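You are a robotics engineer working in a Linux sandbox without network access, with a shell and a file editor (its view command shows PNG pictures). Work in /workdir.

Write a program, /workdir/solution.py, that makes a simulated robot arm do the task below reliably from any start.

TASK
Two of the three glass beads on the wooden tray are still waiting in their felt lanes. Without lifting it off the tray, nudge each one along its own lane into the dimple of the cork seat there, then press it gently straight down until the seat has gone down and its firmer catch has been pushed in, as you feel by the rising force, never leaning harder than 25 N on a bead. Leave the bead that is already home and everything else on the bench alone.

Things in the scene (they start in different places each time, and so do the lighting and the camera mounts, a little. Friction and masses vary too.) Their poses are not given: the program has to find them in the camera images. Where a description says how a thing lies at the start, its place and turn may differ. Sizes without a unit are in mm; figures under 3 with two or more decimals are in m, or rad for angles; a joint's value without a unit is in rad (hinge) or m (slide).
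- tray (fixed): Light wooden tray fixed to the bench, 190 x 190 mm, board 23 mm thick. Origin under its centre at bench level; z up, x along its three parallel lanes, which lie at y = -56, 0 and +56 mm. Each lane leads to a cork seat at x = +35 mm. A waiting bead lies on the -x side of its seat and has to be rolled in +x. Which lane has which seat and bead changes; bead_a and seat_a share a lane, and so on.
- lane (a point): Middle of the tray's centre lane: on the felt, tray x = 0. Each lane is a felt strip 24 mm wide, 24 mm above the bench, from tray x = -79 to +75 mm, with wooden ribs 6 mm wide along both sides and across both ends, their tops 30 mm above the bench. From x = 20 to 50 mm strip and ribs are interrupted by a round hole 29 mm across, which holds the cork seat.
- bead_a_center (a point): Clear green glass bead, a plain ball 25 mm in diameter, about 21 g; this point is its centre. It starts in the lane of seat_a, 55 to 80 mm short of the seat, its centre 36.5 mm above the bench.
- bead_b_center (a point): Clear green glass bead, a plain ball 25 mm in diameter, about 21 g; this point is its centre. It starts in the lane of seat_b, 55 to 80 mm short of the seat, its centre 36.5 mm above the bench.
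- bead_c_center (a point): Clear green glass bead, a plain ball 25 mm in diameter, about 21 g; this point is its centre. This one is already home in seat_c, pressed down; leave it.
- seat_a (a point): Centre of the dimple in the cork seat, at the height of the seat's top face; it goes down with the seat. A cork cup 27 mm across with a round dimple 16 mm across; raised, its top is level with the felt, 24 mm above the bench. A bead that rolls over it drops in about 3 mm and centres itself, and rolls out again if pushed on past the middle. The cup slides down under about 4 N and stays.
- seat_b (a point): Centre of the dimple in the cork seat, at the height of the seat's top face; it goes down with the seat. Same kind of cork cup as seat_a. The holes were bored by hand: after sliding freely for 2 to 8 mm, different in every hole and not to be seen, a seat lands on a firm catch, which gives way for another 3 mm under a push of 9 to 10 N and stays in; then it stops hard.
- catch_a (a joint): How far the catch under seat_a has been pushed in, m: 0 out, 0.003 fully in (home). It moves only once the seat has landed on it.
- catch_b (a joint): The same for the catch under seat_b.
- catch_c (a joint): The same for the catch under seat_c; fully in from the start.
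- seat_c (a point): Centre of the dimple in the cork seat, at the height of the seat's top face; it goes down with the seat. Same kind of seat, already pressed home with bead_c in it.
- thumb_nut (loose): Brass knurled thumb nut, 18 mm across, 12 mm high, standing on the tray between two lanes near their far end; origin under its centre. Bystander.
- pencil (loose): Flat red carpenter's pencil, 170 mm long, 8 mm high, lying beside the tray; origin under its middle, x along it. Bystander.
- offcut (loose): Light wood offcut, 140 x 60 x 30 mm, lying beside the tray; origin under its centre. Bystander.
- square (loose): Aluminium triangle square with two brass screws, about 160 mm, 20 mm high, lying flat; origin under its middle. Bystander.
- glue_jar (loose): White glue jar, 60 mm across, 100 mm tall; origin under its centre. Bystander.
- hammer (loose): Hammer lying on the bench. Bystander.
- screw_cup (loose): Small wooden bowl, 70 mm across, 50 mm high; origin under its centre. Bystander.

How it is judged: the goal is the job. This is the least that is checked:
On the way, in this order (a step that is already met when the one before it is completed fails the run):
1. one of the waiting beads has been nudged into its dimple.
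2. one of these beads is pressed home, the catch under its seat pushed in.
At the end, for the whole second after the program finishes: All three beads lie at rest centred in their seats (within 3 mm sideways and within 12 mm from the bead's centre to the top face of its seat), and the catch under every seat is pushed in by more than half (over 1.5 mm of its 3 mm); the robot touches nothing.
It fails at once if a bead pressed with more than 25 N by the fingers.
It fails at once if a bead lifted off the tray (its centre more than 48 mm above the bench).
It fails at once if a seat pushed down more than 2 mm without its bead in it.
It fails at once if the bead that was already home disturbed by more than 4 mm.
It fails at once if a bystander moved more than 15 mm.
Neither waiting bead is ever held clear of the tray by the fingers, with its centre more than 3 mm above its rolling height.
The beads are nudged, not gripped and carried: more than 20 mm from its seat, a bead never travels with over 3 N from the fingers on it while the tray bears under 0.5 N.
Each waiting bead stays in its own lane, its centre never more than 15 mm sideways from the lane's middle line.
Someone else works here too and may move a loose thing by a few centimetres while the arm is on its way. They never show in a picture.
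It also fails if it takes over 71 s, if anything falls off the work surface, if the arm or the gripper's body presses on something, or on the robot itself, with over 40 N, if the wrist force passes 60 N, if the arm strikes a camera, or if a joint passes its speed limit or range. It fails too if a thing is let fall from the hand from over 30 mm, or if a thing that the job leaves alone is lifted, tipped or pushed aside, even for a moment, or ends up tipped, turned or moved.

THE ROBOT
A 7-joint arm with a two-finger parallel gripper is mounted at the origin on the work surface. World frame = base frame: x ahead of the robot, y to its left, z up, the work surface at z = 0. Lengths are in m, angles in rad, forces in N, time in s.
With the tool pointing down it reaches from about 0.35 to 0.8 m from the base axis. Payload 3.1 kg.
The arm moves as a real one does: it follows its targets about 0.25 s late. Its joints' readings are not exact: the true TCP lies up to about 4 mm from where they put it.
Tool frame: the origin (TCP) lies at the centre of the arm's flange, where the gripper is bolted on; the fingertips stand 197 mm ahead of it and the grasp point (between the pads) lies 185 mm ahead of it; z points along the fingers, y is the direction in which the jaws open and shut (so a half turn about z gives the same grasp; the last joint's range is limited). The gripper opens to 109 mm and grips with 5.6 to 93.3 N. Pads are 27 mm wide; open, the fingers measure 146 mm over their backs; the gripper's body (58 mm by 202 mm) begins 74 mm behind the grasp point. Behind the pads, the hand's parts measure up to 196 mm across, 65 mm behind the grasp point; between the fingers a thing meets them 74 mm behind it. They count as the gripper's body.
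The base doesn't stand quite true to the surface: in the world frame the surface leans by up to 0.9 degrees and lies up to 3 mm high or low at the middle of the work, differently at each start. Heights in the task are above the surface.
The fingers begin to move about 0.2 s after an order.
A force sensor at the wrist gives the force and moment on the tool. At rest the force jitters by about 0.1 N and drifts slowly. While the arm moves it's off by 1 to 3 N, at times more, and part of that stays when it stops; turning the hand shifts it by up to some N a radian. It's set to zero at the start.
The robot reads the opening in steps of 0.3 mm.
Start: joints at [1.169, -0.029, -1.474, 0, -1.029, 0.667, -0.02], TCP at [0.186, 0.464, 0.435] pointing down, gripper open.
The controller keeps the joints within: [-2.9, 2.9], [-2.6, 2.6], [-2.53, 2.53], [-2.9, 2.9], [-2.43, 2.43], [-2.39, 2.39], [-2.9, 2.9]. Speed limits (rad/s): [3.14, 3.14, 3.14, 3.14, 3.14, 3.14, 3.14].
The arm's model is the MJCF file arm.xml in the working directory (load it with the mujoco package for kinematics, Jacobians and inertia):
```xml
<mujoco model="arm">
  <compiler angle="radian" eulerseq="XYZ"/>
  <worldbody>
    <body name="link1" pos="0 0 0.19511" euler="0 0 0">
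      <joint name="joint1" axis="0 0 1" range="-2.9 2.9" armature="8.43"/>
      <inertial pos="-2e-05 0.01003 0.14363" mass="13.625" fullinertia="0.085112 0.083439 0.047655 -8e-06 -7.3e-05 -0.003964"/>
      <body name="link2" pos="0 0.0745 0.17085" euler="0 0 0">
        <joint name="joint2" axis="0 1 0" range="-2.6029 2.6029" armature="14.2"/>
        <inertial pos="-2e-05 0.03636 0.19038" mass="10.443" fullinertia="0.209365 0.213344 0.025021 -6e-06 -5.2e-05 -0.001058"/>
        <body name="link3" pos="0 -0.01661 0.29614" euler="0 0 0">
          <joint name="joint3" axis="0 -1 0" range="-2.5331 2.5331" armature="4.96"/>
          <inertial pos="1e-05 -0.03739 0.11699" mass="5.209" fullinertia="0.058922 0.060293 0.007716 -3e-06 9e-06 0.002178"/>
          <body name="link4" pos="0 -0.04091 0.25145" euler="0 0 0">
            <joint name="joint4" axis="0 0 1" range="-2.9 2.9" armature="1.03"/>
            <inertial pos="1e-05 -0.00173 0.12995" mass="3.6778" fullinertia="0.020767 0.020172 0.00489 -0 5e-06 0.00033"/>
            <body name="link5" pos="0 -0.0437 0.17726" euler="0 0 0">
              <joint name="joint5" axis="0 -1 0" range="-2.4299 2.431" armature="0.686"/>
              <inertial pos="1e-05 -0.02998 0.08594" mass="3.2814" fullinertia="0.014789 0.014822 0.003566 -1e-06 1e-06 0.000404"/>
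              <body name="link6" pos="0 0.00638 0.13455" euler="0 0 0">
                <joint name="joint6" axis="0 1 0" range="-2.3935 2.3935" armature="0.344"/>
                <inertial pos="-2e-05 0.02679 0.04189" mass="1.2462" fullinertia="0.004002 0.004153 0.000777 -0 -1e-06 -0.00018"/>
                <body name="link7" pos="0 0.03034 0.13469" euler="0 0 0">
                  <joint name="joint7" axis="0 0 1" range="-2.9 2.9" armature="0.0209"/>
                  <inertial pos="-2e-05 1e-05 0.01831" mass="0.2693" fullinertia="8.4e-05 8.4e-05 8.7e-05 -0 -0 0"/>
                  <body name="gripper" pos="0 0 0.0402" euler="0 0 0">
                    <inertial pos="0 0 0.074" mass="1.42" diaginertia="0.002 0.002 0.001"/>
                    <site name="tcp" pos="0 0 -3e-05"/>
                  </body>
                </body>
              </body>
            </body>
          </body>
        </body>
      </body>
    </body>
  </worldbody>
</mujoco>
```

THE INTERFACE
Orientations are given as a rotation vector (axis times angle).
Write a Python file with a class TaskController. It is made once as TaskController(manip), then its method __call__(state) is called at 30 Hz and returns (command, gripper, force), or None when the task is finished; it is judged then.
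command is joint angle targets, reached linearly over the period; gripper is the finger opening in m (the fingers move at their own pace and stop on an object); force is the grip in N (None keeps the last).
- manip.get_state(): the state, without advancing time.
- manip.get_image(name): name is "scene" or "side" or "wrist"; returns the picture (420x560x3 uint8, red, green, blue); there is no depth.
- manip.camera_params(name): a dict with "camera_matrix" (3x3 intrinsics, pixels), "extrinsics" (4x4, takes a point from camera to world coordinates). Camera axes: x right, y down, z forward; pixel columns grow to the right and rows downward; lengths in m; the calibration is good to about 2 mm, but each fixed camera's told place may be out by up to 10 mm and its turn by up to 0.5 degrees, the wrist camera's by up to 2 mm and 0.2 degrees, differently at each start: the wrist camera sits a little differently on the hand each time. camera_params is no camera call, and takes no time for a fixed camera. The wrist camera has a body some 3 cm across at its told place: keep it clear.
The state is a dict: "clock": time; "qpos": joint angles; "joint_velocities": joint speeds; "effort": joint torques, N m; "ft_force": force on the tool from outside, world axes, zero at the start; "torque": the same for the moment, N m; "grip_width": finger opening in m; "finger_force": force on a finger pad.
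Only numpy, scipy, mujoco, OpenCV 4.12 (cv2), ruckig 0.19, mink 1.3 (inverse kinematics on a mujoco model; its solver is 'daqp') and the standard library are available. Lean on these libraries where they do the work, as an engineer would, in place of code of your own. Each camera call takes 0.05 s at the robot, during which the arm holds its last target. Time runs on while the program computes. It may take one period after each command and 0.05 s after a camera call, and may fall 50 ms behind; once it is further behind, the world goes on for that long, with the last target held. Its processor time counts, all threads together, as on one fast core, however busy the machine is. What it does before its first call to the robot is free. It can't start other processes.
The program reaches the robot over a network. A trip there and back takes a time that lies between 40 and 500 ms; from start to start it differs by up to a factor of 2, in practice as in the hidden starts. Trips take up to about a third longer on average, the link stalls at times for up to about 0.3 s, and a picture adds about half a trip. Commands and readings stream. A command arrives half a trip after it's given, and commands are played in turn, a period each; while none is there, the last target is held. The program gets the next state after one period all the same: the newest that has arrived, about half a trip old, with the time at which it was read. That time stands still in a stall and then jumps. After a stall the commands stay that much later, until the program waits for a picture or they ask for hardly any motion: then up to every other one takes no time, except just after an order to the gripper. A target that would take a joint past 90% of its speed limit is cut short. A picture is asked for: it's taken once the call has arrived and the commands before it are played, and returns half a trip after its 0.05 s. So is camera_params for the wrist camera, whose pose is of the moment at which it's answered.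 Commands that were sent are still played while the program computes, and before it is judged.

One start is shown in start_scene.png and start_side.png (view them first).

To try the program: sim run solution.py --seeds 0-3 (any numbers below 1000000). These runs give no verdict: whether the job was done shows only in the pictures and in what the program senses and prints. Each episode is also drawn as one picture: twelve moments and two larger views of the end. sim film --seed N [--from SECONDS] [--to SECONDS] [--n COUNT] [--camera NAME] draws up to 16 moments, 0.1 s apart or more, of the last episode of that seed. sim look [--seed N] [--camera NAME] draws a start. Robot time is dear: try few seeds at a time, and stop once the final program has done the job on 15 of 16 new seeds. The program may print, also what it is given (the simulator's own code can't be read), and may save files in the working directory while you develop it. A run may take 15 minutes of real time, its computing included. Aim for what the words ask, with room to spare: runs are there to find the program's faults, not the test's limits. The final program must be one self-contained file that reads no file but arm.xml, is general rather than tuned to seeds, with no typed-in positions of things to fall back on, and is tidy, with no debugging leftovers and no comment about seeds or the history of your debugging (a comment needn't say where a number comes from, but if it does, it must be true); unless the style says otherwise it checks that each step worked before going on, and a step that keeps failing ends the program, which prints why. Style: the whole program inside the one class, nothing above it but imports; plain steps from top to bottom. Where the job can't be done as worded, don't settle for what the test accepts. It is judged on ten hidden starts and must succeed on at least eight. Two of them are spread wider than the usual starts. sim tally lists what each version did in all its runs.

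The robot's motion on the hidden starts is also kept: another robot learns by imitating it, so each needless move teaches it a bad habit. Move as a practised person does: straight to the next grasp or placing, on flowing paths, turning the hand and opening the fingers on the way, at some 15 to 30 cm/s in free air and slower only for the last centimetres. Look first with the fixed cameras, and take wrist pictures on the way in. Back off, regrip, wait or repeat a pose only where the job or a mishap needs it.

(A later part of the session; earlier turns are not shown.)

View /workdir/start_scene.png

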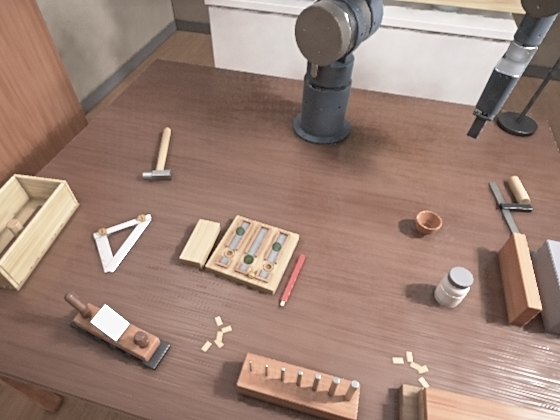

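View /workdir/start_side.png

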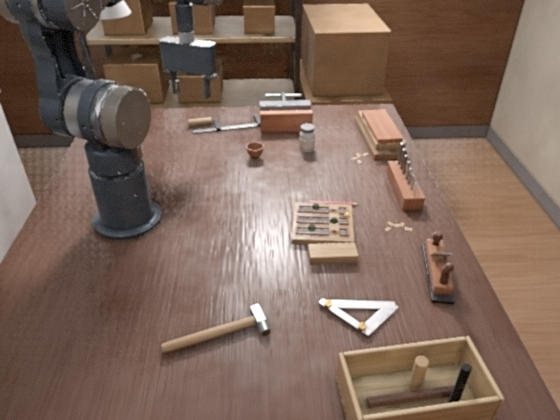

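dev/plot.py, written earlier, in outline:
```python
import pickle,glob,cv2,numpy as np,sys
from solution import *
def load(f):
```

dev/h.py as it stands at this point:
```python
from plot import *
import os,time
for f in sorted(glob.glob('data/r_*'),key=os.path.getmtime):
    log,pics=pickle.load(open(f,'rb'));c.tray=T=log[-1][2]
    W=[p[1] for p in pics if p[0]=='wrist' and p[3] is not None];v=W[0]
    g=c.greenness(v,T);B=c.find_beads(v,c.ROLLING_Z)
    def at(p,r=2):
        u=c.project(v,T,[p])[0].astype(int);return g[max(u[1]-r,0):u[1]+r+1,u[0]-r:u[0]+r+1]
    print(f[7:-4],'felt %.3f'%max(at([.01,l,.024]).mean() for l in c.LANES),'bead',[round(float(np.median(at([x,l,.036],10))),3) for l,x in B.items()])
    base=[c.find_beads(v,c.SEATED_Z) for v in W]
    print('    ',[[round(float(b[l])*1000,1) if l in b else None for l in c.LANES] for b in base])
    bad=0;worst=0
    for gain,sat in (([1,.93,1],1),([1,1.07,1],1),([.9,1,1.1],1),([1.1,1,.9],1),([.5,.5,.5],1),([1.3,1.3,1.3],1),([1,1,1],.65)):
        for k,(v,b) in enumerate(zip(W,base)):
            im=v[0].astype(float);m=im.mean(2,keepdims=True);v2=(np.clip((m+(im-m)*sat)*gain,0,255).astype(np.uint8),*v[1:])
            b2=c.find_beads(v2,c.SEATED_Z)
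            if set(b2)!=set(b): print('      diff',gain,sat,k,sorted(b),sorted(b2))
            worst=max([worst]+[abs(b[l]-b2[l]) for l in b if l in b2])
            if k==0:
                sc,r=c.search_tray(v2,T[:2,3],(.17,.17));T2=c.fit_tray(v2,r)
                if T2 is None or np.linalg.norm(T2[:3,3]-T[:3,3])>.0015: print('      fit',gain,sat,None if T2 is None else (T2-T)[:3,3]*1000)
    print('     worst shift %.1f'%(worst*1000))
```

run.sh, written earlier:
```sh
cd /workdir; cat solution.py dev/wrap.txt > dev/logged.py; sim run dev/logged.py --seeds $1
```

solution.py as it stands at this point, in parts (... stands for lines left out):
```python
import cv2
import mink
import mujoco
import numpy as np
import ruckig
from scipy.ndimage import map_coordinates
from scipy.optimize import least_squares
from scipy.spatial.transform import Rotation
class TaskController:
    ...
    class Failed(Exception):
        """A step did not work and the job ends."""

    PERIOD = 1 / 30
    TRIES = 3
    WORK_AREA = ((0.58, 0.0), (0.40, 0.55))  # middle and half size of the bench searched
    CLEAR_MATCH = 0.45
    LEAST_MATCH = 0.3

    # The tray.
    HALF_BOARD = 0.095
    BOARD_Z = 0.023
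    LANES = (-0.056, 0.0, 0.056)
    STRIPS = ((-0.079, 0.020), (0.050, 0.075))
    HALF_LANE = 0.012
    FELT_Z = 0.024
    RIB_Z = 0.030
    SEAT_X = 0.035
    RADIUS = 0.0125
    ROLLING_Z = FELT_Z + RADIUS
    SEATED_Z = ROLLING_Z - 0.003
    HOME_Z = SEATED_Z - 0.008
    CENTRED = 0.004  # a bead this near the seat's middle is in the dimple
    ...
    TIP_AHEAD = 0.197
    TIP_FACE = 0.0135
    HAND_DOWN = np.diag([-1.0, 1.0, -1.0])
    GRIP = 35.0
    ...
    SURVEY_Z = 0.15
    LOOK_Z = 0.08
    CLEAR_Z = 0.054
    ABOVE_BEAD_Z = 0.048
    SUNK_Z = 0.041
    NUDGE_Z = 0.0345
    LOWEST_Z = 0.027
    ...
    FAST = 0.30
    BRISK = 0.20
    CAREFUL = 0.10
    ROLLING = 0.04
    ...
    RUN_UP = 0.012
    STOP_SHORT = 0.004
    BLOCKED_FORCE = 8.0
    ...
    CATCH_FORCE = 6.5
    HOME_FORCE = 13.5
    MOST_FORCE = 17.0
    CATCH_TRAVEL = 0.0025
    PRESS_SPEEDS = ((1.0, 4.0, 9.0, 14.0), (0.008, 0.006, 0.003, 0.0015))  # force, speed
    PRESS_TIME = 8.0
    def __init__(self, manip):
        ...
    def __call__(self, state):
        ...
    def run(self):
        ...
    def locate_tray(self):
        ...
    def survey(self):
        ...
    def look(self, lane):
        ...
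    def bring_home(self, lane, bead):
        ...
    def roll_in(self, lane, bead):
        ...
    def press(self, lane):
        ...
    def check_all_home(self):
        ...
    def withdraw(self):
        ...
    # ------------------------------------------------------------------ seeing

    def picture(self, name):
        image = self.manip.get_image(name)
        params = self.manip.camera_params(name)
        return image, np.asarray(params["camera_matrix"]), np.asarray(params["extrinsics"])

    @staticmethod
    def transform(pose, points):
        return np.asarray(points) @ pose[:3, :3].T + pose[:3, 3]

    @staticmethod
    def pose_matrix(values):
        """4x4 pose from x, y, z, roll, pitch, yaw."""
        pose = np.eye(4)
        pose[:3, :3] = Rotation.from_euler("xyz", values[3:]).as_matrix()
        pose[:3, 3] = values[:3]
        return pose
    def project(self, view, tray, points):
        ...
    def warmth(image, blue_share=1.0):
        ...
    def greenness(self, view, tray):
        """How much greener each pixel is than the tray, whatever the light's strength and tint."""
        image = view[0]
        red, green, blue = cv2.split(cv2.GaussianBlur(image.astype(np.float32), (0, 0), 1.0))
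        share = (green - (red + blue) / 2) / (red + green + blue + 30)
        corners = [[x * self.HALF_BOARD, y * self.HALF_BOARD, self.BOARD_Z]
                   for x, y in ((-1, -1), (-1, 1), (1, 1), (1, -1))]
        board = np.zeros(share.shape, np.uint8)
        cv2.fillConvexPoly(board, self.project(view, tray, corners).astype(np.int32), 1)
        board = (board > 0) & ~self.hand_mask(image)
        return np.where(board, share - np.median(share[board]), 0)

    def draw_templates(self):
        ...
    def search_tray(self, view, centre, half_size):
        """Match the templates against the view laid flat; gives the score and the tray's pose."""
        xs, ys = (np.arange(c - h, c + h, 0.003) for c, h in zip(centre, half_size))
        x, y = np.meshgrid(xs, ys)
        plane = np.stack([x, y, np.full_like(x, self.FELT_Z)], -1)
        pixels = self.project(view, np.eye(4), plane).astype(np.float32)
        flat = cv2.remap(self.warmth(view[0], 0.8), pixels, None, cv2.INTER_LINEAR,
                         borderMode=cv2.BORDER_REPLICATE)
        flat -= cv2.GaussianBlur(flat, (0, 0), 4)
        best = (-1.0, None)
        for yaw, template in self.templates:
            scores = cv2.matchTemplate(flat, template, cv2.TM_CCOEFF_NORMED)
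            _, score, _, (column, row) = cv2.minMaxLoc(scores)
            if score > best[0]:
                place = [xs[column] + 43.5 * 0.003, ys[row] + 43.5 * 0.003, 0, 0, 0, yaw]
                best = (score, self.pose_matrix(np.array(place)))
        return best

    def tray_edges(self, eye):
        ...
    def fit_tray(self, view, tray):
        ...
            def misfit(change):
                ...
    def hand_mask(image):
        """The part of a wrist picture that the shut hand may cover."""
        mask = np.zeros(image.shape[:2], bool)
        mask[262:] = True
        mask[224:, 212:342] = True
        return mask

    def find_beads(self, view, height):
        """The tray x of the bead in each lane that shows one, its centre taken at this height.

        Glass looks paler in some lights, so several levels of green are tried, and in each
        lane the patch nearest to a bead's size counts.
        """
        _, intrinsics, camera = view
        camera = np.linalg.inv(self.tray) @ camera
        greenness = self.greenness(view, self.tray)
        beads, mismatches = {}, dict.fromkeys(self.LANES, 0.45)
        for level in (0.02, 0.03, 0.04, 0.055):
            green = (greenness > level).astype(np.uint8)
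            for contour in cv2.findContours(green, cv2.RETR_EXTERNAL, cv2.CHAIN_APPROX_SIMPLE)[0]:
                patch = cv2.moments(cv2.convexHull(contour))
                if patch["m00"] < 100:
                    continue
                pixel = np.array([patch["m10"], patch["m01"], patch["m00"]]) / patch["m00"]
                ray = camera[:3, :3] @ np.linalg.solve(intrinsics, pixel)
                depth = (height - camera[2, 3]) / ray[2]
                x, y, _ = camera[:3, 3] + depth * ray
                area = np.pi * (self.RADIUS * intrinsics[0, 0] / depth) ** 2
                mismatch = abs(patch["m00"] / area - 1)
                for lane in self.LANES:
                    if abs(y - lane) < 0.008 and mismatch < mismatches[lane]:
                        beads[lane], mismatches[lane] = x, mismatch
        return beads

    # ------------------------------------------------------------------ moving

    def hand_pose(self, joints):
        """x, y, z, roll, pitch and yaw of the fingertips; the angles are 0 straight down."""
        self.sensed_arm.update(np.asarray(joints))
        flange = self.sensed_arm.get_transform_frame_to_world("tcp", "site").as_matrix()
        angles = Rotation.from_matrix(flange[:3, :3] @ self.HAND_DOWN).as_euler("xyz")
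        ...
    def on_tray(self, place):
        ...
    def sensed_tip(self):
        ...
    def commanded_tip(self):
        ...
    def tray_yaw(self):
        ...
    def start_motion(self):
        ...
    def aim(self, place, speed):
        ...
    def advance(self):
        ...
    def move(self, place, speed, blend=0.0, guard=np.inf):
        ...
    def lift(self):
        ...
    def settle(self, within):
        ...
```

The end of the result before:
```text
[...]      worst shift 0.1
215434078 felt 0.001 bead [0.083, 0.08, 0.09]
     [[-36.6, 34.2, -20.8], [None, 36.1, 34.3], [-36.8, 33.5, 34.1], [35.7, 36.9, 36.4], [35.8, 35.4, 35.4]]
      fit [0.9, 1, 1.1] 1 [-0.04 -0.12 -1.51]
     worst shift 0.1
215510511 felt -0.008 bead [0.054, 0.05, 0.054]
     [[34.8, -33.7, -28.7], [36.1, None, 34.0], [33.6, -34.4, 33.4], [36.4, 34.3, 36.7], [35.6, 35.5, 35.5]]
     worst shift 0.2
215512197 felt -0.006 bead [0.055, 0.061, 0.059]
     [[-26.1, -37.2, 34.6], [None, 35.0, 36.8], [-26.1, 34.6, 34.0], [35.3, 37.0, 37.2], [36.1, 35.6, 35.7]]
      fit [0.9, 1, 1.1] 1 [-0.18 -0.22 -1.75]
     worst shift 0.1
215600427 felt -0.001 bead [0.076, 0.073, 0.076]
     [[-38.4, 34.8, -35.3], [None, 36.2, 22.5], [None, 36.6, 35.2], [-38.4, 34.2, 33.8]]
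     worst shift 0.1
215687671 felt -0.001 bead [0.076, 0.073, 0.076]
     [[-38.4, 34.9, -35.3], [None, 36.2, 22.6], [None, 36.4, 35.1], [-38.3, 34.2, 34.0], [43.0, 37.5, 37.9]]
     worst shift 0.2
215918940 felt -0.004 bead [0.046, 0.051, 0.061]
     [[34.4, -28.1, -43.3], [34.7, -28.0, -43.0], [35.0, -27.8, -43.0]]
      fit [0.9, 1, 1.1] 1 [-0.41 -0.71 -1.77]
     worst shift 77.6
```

```bash
cd /workdir; cat > dev/i.py <<'E'
from plot import *
log,pics=pickle.load(open('data/r_215918940.pkl','rb'));c.tray=T=log[-1][2];o=[]
for v in [p[1] for p in pics if p[0]=='wrist']:
  b=c.find_beads(v,c.SEATED_Z)
  for gain,sat in (([1,.93,1],1),([1,1.07,1],1),([.9,1,1.1],1),([1.1,1,.9],1),([.5,.5,.5],1),([1.3,1.3,1.3],1),([1,1,1],.65)):
    im=v[0].astype(float);m=im.mean(2,keepdims=True);v2=(np.clip((m+(im-m)*sat)*gain,0,255).astype(np.uint8),*v[1:])
    b2=c.find_beads(v2,c.SEATED_Z)
    if max(abs(b[l]-b2[l]) for l in b)>.002:
        print(gain,sat);g=c.greenness(v2,T);a=np.clip(g*1200+60,0,255).astype(np.uint8)
        o.append(np.vstack([v2[0][:260],np.dstack([np.where(g>.02,255,a),a,a])[:260]]))
cv2.imwrite('pics/t.png',np.hstack(o)[...,::-1])
E
python dev/i.py
```

View /workdir/pics/t.png

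```text
[1.3, 1.3, 1.3] 1
[1.3, 1.3, 1.3] 1
```

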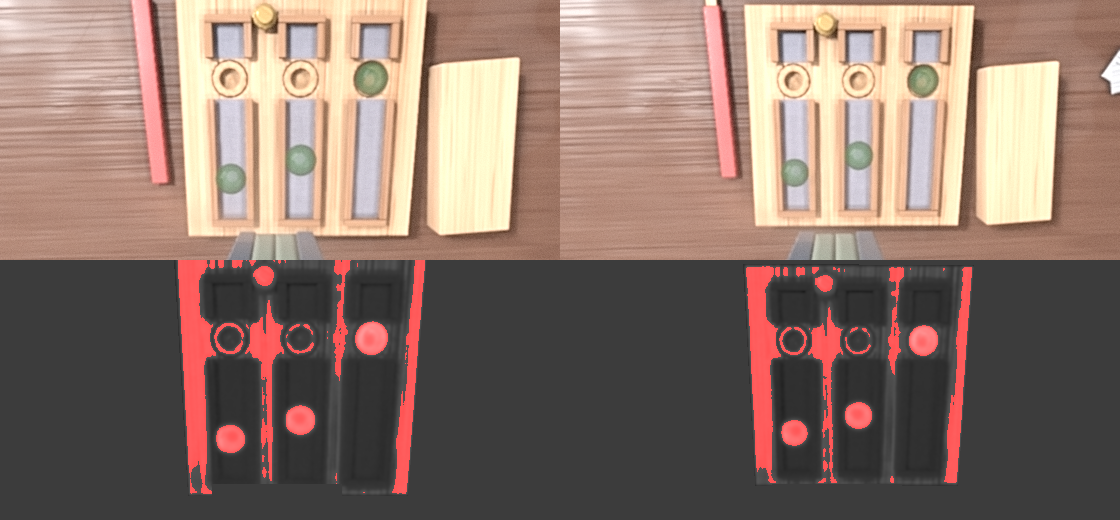

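```bash
cd /workdir; python - <<'E'
s=open('solution.py').read()
a="        return np.where(board, share - np.median(share[board]), 0)\n"
assert a in s
s=s.replace(a,"        overexposed = red > 240\n        return np.where(board & ~overexposed, share - np.median(share[board]), 0)\n")
open('solution.py','w').write(s)
E
python dev/h.py | grep -E "diff|worst" | sort | uniq -c;  sim run solution.py --seeds 106 | grep -v drawn | grep -v printed:; sim run solution.py --seeds 200-207 | grep -v drawn | grep -v printed:
```

```text
      8      worst shift 0.1
      5      worst shift 0.2
seed 106: ran (25.45 s, 0.23 s of it while the program computed)
  peaks (forces smoothed over 0.04 s; joint_speed as a share of its limit): {'wrist_N': 14.55, 'joint_speed': 0.23}
    All three beads are home.
1 run
seed 200: ran (24.36 s, 0.21 s of it while the program computed)
  peaks (forces smoothed over 0.04 s; joint_speed as a share of its limit): {'wrist_N': 15.21, 'joint_speed': 0.21}
    All three beads are home.
seed 201: ran (25.24 s, 0.23 s of it while the program computed)
  peaks (forces smoothed over 0.04 s; joint_speed as a share of its limit): {'wrist_N': 15.56, 'joint_speed': 0.22}
    Stopped: not every bead is seen in its seat.
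seed 202: ran (25.1 s, 0.22 s of it while the program computed)
  peaks (forces smoothed over 0.04 s; joint_speed as a share of its limit): {'wrist_N': 16.34, 'joint_speed': 0.23}
    All three beads are home.
seed 203: ran (24.9 s, 0.25 s of it while the program computed)
  peaks (forces smoothed over 0.04 s; joint_speed as a share of its limit): {'wrist_N': 15.66, 'joint_speed': 0.23}
    All three beads are home.
seed 204: ran (24.42 s, 0.2 s of it while the program computed)
  peaks (forces smoothed over 0.04 s; joint_speed as a share of its limit): {'wrist_N': 14.86, 'joint_speed': 0.21}
    All three beads are home.
seed 205: ran (25.94 s, 0.22 s of it while the program computed)
  peaks (forces smoothed over 0.04 s; joint_speed as a share of its limit): {'wrist_N': 15.37, 'joint_speed': 0.22}
    All three beads are home.
seed 206: ran (24.61 s, 0.24 s of it while the program computed)
  peaks (forces smoothed over 0.04 s; joint_speed as a share of its limit): {'wrist_N': 14.78, 'joint_speed': 0.2}
    All three beads are home.
seed 207: ran (24.85 s, 0.22 s of it while the program computed)
  peaks (forces smoothed over 0.04 s; joint_speed as a share of its limit): {'wrist_N': 14.74, 'joint_speed': 0.2}
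    All three beads are home.
8 run
```

View /workdir/pics/film_26_201.png

```bash
cd /workdir; ls pics | grep _201
```

```text
The path /workdir/pics/film_26_201.png does not exist. Please provide a valid path.
```

```text
film_33_201.png
```

View /workdir/pics/film_33_201.png

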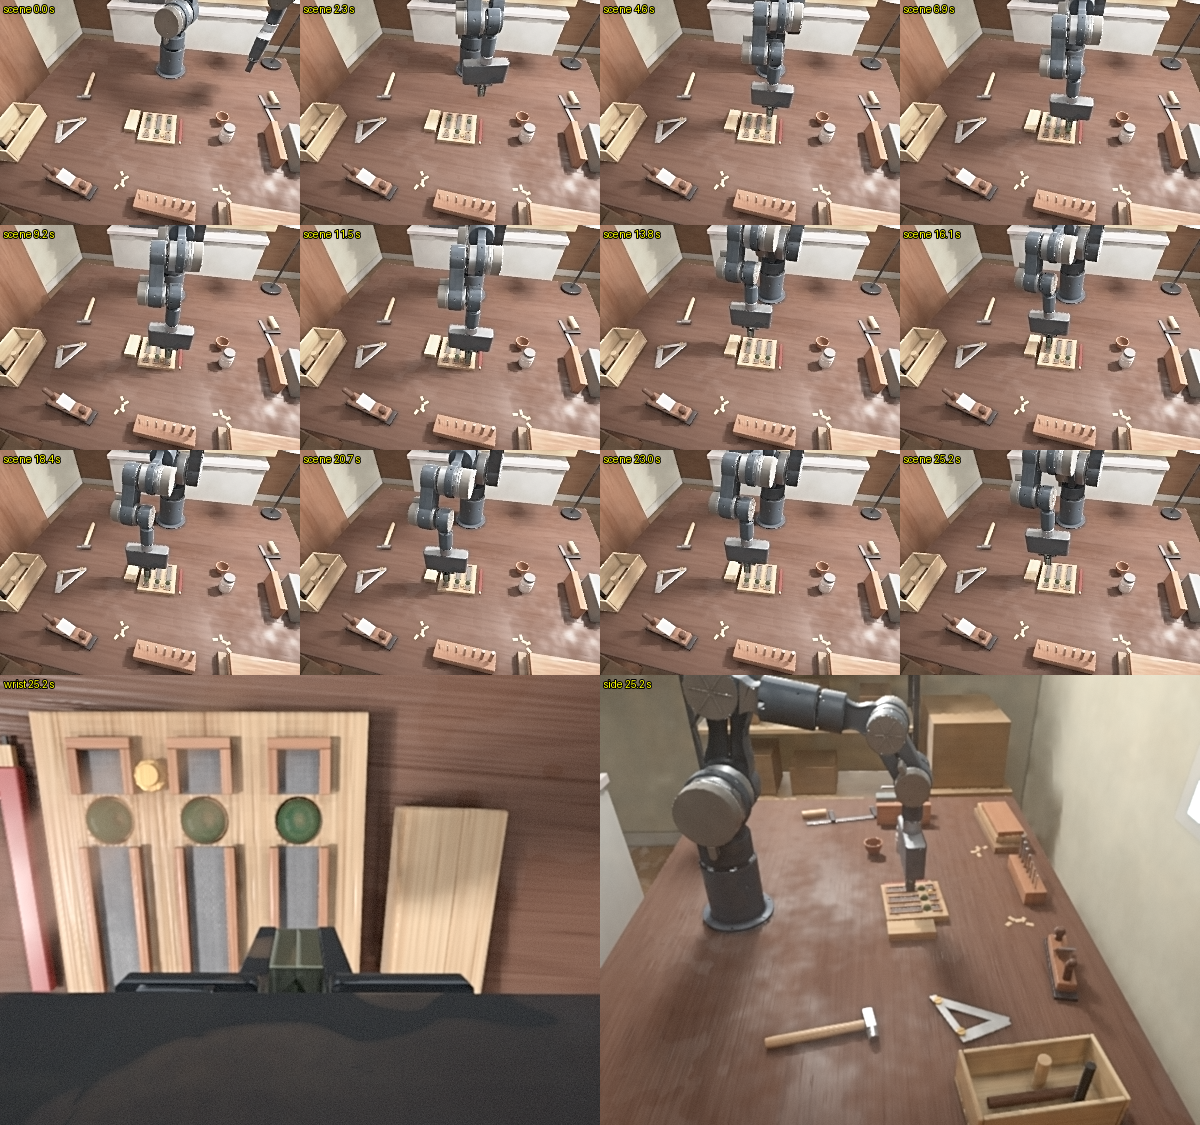

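```bash
cd /workdir; sh dev/run.sh 201 | grep -E "Stopped|All|pkl"; cp solution.py dev/prev.py; python - <<'E'
s=open('solution.py').read()
def rep(a,b):
    global s
    assert a in s,a
    s=s.replace(a,b)
a=s.index("    def find_beads");b=s.index("    # ------------------------------------------------------------------ moving")
s=s[:a]+'''    def find_beads(self, view, height):
        """The tray x of the bead in each lane that shows one, its centre taken at this height.

        Glare can leave the glass very pale, so a bead is the place in its lane where a disc
        of its size is greenest compared with the ring round it.
        """
        greenness = np.clip(self.greenness(view, self.tray), -0.005, 0.04)
        radii = np.hypot(*np.mgrid[-17:18, -17:18]) * 0.001
        disc = radii < self.RADIUS
        ring = ~disc & (radii < 0.017)
        kernel = (disc / disc.sum() - ring / ring.sum()).astype(np.float32)
        xs = np.arange(-85, 86) * 0.001
        beads = {}
        for lane in self.LANES:
            flat = self.lay_flat(greenness, view, self.tray, xs,
                                 lane + np.arange(-20, 21) * 0.001, height)
            _, contrast, _, (column, _) = cv2.minMaxLoc(cv2.matchTemplate(flat, kernel, cv2.TM_CCORR))
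            self.cc[lane]=contrast
            if contrast > self.LEAST_GREEN:
                beads[lane] = xs[column + 17]
        return beads

'''+s[b:]
rep('''        x, y = np.meshgrid(xs, ys)
        plane = np.stack([x, y, np.full_like(x, self.FELT_Z)], -1)
        pixels = self.project(view, np.eye(4), plane).astype(np.float32)
        flat = cv2.remap(self.warmth(view[0], 0.8), pixels, None, cv2.INTER_LINEAR,
                         borderMode=cv2.BORDER_REPLICATE)
''','''        flat = self.lay_flat(self.warmth(view[0], 0.8), view, np.eye(4), xs, ys, self.FELT_Z)
''')
rep('''    @staticmethod
    def warmth''','''    def lay_flat(self, layer, view, frame, xs, ys, height):
        """A layer of the view's picture, resampled on a level grid in the given frame."""
        x, y = np.meshgrid(xs, ys)
        pixels = self.project(view, frame, np.stack([x, y, np.full_like(x, height)], -1))
        return cv2.remap(layer, pixels.astype(np.float32), None, cv2.INTER_LINEAR,
                         borderMode=cv2.BORDER_REPLICATE)

    @staticmethod
    def warmth''')
rep("    LEAST_MATCH = 0.3\n","    LEAST_MATCH = 0.3\n    LEAST_GREEN = 0.008\n")
open('solution.py','w').write(s)
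E
cat > dev/j.py <<'E'
from plot import *
import os
c.cc={}
for f in sorted(glob.glob('data/r_*'),key=os.path.getmtime):
    log,pics=pickle.load(open(f,'rb'));c.tray=T=log[-1][2]
    W=[p[1] for p in pics if p[0]=='wrist' and p[3] is not None];o=''
    for v in W:
        b=c.find_beads(v,c.SEATED_Z);o+=' | '+' '.join('%s(%.0f)'%('%.0f'%(b[l]*1000) if l in b else '--',c.cc[l]*1000) for l in c.LANES)
    print(f[9:-4],o)
g=[np.vstack([v[0][:260],np.dstack([np.clip(c.greenness(v,T)*2400+60,0,255).astype(np.uint8)]*3)[:260]]) for v in (W[0],W[1],W[3],W[4])]
cv2.imwrite('pics/t.png',np.hstack(g)[...,::-1])
E
python dev/j.py
```

View /workdir/pics/t.png

```text
    Stopped: not every bead is seen in its seat.
    /workdir/data/r_216312376.pkl
4978355  | 35(33) -38(36) -38(35) | 31(13) -39(35) -39(36) | 35(30) --(3) 6(35) | 35(29) --(3) 34(37) | 33(32) -39(36) 33(36) | 33(25) -39(36) 33(26) | 35(35) 6(35) 35(37) | 36(35) 34(37) 36(37) | 33(35) 33(37) 34(36)
5173456  | -44(37) -44(37) 34(32) | --(1) 35(36) 37(37) | -44(38) 34(34) 34(33) | 35(36) 36(36) 37(32) | 36(35) 36(34) 36(35)
5173785  | -30(33) 34(31) -42(33) | --(1) 36(32) 34(33) | -30(34) 33(32) 33(28) | 35(32) 37(35) 37(27) | 35(31) 36(32) 36(30)
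5174336  | 34(33) -38(36) -38(35) | 35(30) --(3) 34(37) | 33(35) -39(36) 33(35) | 36(35) 34(37) 36(37) | 35(34) 35(35) 35(35)
5430452  | -39(38) -27(39) 34(34) | --(1) 34(36) 36(37) | -40(40) 33(35) 33(33) | 35(36) 37(36) 36(32) | 36(35) 35(35) 35(34)
5432213  | -41(33) 35(33) -23(35) | --(2) 37(35) 34(36) | -41(35) 34(36) 34(30) | 35(36) 37(37) 37(28) | 36(33) 36(35) 36(33)
5432887  | 34(34) -40(39) -33(38) | 36(30) --(2) 34(35) | 33(35) -41(39) 33(36) | 36(35) 34(34) 36(37) | 35(34) 35(34) 35(35)
5434078  | -37(35) 34(34) -21(34) | --(3) 36(35) 34(36) | -37(36) 33(35) 34(33) | 36(35) 37(37) 36(32) | 36(35) 35(35) 35(34)
5510511  | 35(32) -34(39) -29(38) | 36(29) --(1) 34(36) | 33(34) -35(40) 33(34) | 36(35) 34(36) 36(36) | 35(34) 35(33) 35(34)
5512197  | -26(38) -37(38) 35(32) | --(1) 35(36) 37(36) | -26(40) 34(33) 34(32) | 35(37) 37(36) 37(32) | 36(36) 35(34) 36(33)
5600427  | -38(36) 35(32) -35(37) | --(1) 36(33) 21(33) | --(1) 36(33) 35(35) | -39(37) 34(33) 34(31)
5687671  | -39(35) 35(32) -35(36) | --(1) 36(33) 22(33) | --(1) 36(34) 34(35) | -38(37) 34(33) 34(31) | 42(29) 37(36) 37(30)
5918940  | 34(34) -28(36) -43(35) | 35(33) -28(36) -43(35) | 35(33) -28(35) -43(34)
6312376  | -35(36) 34(34) -33(36) | --(3) 36(34) 34(35) | -35(37) 34(27) 34(31) | 35(33) 37(35) 37(17) | 36(33) 36(28) 36(17)
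```

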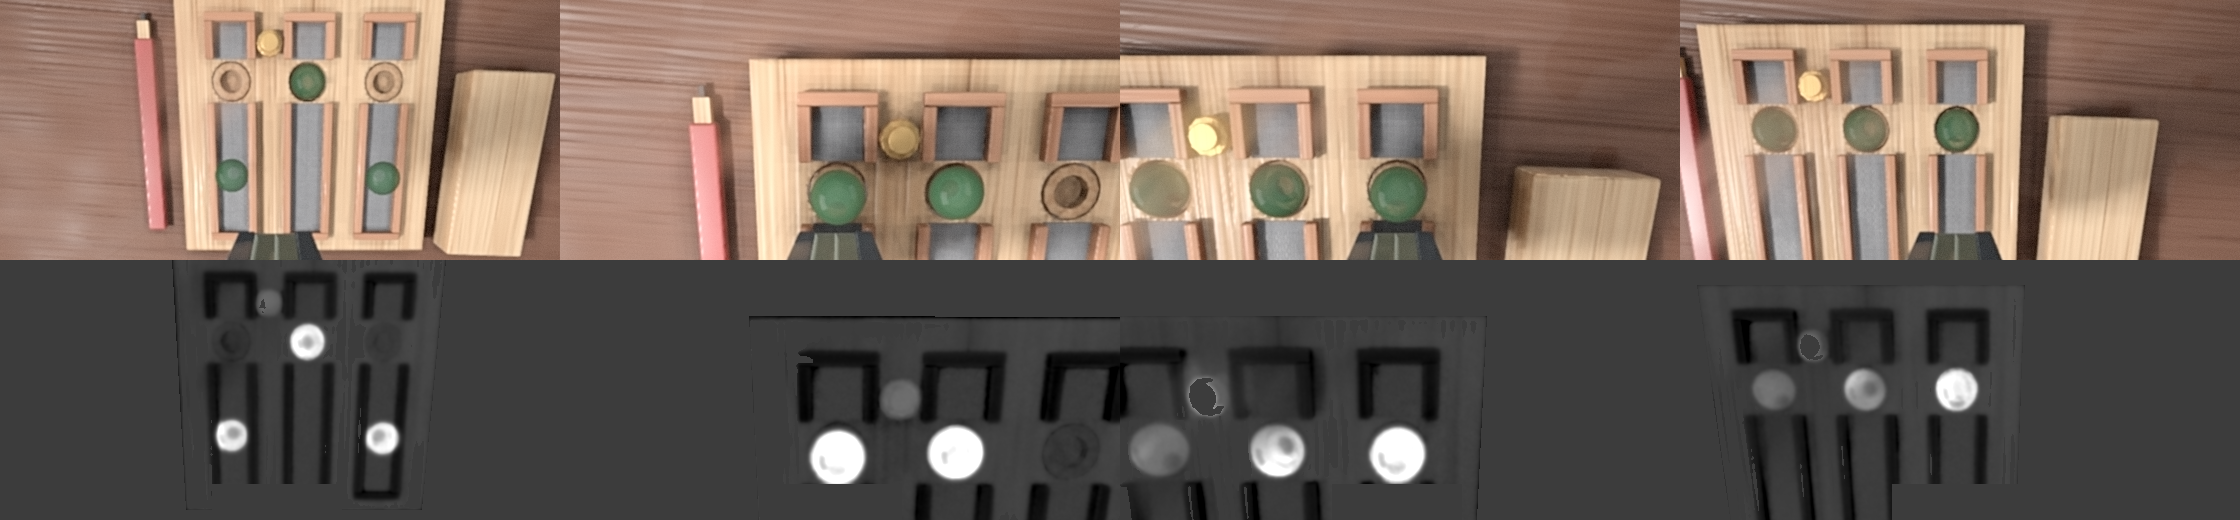

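```bash
cd /workdir; python - <<'E'
s=open('solution.py').read()
s=s.replace("            self.cc[lane]=contrast\n","")
s=s.replace("            _, contrast, _, (column, _) = cv2.minMaxLoc(cv2.matchTemplate(flat, kernel, cv2.TM_CCORR))\n","            contrasts = cv2.matchTemplate(flat, kernel, cv2.TM_CCORR)\n            _, contrast, _, (column, _) = cv2.minMaxLoc(contrasts)\n")
open('solution.py','w').write(s)
E
awk 'length>100' solution.py; python dev/h.py | grep -E "diff|worst" | sort | uniq -c; sim run solution.py --seeds 300-307 | grep -v drawn | grep -v printed:
```

```text
      7      worst shift 0.0
      7      worst shift 1.0
seed 300: ran (25.22 s, 0.28 s of it while the program computed)
  peaks (forces smoothed over 0.04 s; joint_speed as a share of its limit): {'wrist_N': 14.74, 'joint_speed': 0.22}
    All three beads are home.
seed 301: ran (24.83 s, 0.19 s of it while the program computed)
  peaks (forces smoothed over 0.04 s; joint_speed as a share of its limit): {'wrist_N': 15.31, 'joint_speed': 0.21}
    All three beads are home.
seed 302: ran (24.68 s, 0.23 s of it while the program computed)
  peaks (forces smoothed over 0.04 s; joint_speed as a share of its limit): {'wrist_N': 15.28, 'joint_speed': 0.2}
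    All three beads are home.
seed 303: ran (25.35 s, 0.2 s of it while the program computed)
  peaks (forces smoothed over 0.04 s; joint_speed as a share of its limit): {'wrist_N': 14.91, 'joint_speed': 0.2}
    All three beads are home.
seed 304: ran (24.77 s, 0.21 s of it while the program computed)
  peaks (forces smoothed over 0.04 s; joint_speed as a share of its limit): {'wrist_N': 16.3, 'joint_speed': 0.21}
    All three beads are home.
seed 305: ran (25.25 s, 0.2 s of it while the program computed)
  peaks (forces smoothed over 0.04 s; joint_speed as a share of its limit): {'wrist_N': 14.78, 'joint_speed': 0.21}
    All three beads are home.
seed 306: ran (25.87 s, 0.26 s of it while the program computed)
  peaks (forces smoothed over 0.04 s; joint_speed as a share of its limit): {'wrist_N': 15.02, 'joint_speed': 0.23}
    All three beads are home.
seed 307: ran (24.79 s, 0.23 s of it while the program computed)
  peaks (forces smoothed over 0.04 s; joint_speed as a share of its limit): {'wrist_N': 14.66, 'joint_speed': 0.21}
    All three beads are home.
8 run
```

```bash
cd /workdir; sim run solution.py --seeds 308-315 | grep -v drawn | grep -v printed:; python - <<'E'
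import cv2,glob,numpy as np
o=[];p=[]
for s in range(300,316):
    im=cv2.imread(glob.glob(f'pics/film_*_{s}.png')[0])
    a=cv2.resize(im[675:975,:600],(500,250));cv2.putText(a,str(s),(440,240),0,.6,(0,255,255),2)
    b=np.hstack([cv2.resize(x,(250,150)) for x in(im[50:200,25:275],im[500:650,925:1175])])
    o.append(np.vstack([a,b]))
cv2.imwrite('pics/t.png',np.vstack([np.hstack(o[i:i+4]) for i in range(0,16,4)]))
E
sim tally | tail -20
```

View /workdir/pics/t.png

```text
seed 308: ran (24.93 s, 0.23 s of it while the program computed)
  peaks (forces smoothed over 0.04 s; joint_speed as a share of its limit): {'wrist_N': 14.67, 'joint_speed': 0.21}
    All three beads are home.
seed 309: ran (24.89 s, 0.24 s of it while the program computed)
  peaks (forces smoothed over 0.04 s; joint_speed as a share of its limit): {'wrist_N': 15.5, 'joint_speed': 0.22}
    All three beads are home.
seed 310: ran (24.91 s, 0.23 s of it while the program computed)
  peaks (forces smoothed over 0.04 s; joint_speed as a share of its limit): {'wrist_N': 15.21, 'joint_speed': 0.22}
    All three beads are home.
seed 311: ran (24.56 s, 0.26 s of it while the program computed)
  peaks (forces smoothed over 0.04 s; joint_speed as a share of its limit): {'wrist_N': 14.81, 'joint_speed': 0.21}
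    All three beads are home.
seed 312: ran (25.77 s, 0.23 s of it while the program computed)
  peaks (forces smoothed over 0.04 s; joint_speed as a share of its limit): {'wrist_N': 14.79, 'joint_speed': 0.2}
    All three beads are home.
seed 313: ran (24.71 s, 0.2 s of it while the program computed)
  peaks (forces smoothed over 0.04 s; joint_speed as a share of its limit): {'wrist_N': 15.66, 'joint_speed': 0.23}
    All three beads are home.
seed 314: ran (24.8 s, 0.23 s of it while the program computed)
  peaks (forces smoothed over 0.04 s; joint_speed as a share of its limit): {'wrist_N': 15.33, 'joint_speed': 0.23}
    All three beads are home.
seed 315: ran (24.67 s, 0.21 s of it while the program computed)
  peaks (forces smoothed over 0.04 s; joint_speed as a share of its limit): {'wrist_N': 15.6, 'joint_speed': 0.19}
    All three beads are home.
8 run
version 1, dev/probe0.py: 1 runs, on seeds 1; peak wrist force 1 N, highest fall 0 mm, largest shift of a thing to be left alone 0 mm
version 2, dev/probe1.py: 2 runs, on seeds 2-3; peak wrist force 2 N, highest fall 0 mm, largest shift of a thing to be left alone 0 mm
version 3, dev/logged.py: 1 runs, on seeds 3; peak wrist force 16 N, highest fall 0 mm, largest shift of a thing to be left alone 0 mm
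version 4, dev/logged.py: 3 runs, on seeds 3-5; peak wrist force 16 N, highest fall 0 mm, largest shift of a thing to be left alone 0 mm
version 5, dev/logged.py: 6 runs, on seeds 10-15; peak wrist force 15 N, highest fall 0 mm, largest shift of a thing to be left alone 0 mm
version 6, dev/logged.py: 1 runs, on seeds 16; peak wrist force 15 N, highest fall 1 mm, largest shift of a thing to be left alone 0 mm
version 7, dev/logged.py: 1 runs, on seeds 16; peak wrist force 15 N, highest fall 1 mm, largest shift of a thing to be left alone 0 mm
version 8, solution.py: 8 runs, on seeds 100-107; peak wrist force 16 N, highest fall 0 mm, largest shift of a thing to be left alone 0 mm
version 9, dev/logged.py: 1 runs, on seeds 106; peak wrist force 2 N, highest fall 0 mm, largest shift of a thing to be left alone 0 mm
version 10, solution.py: 9 runs, on seeds 106,200-207; peak wrist force 16 N, highest fall 0 mm, largest shift of a thing to be left alone 0 mm
version 11, dev/logged.py: 1 runs, on seeds 201; peak wrist force 16 N, highest fall 0 mm, largest shift of a thing to be left alone 0 mm
version 12, solution.py as it stands: 16 runs, on seeds 300-315; peak wrist force 16 N, highest fall 0 mm, largest shift of a thing to be left alone 0 mm
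```

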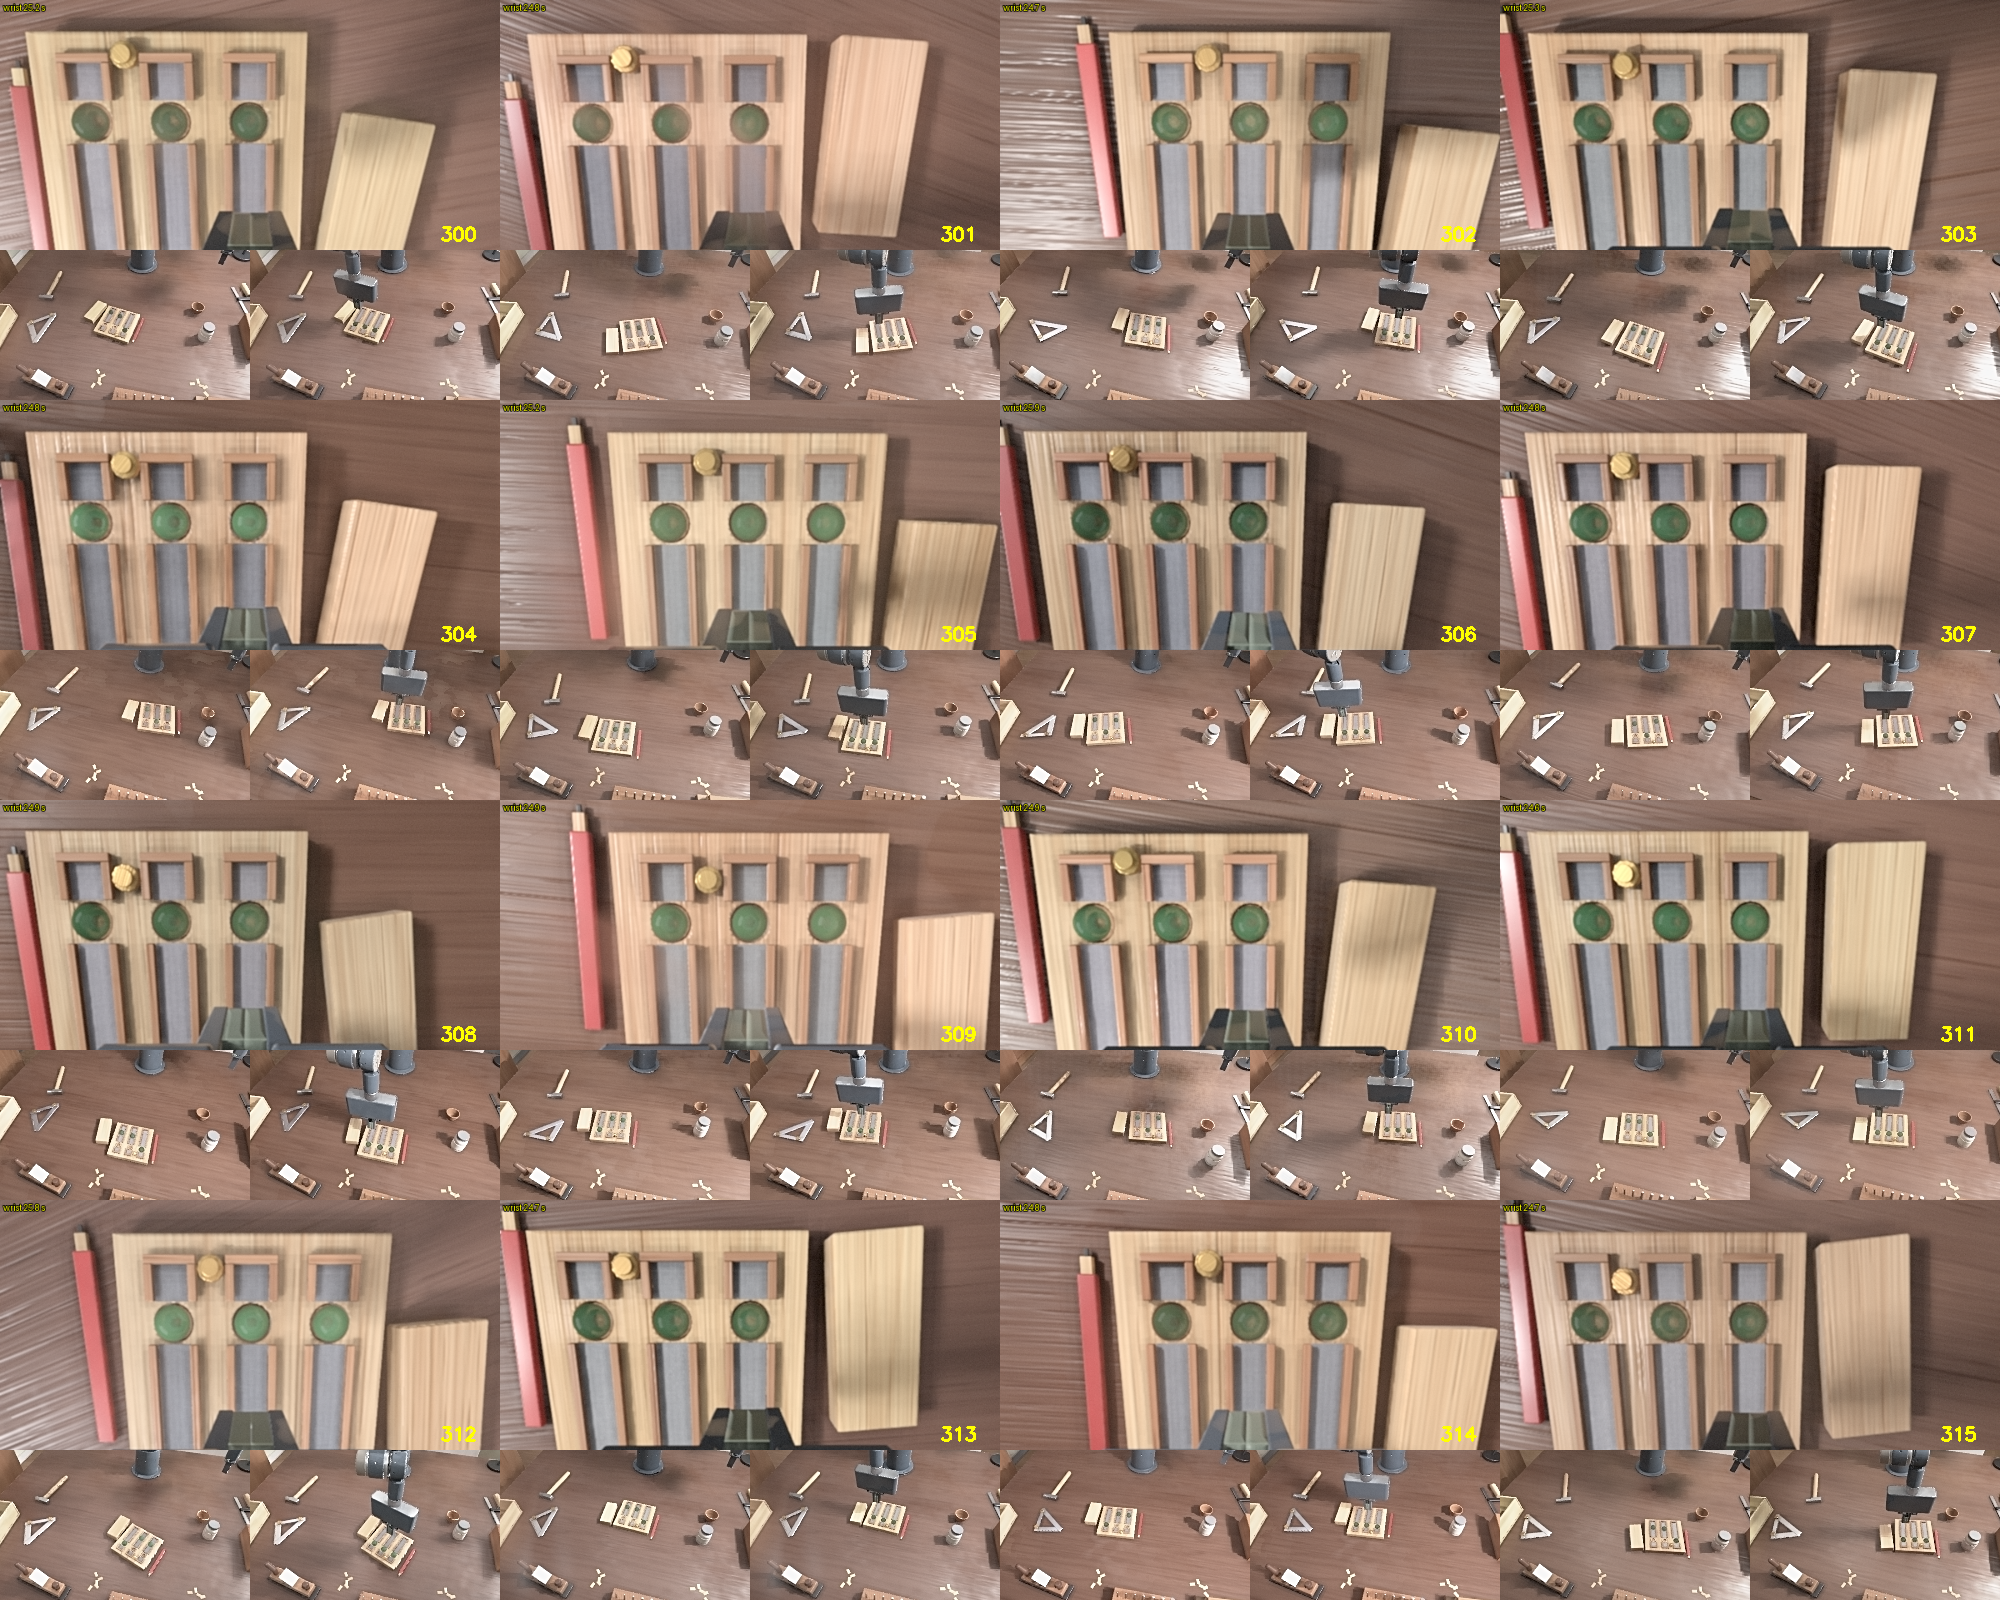

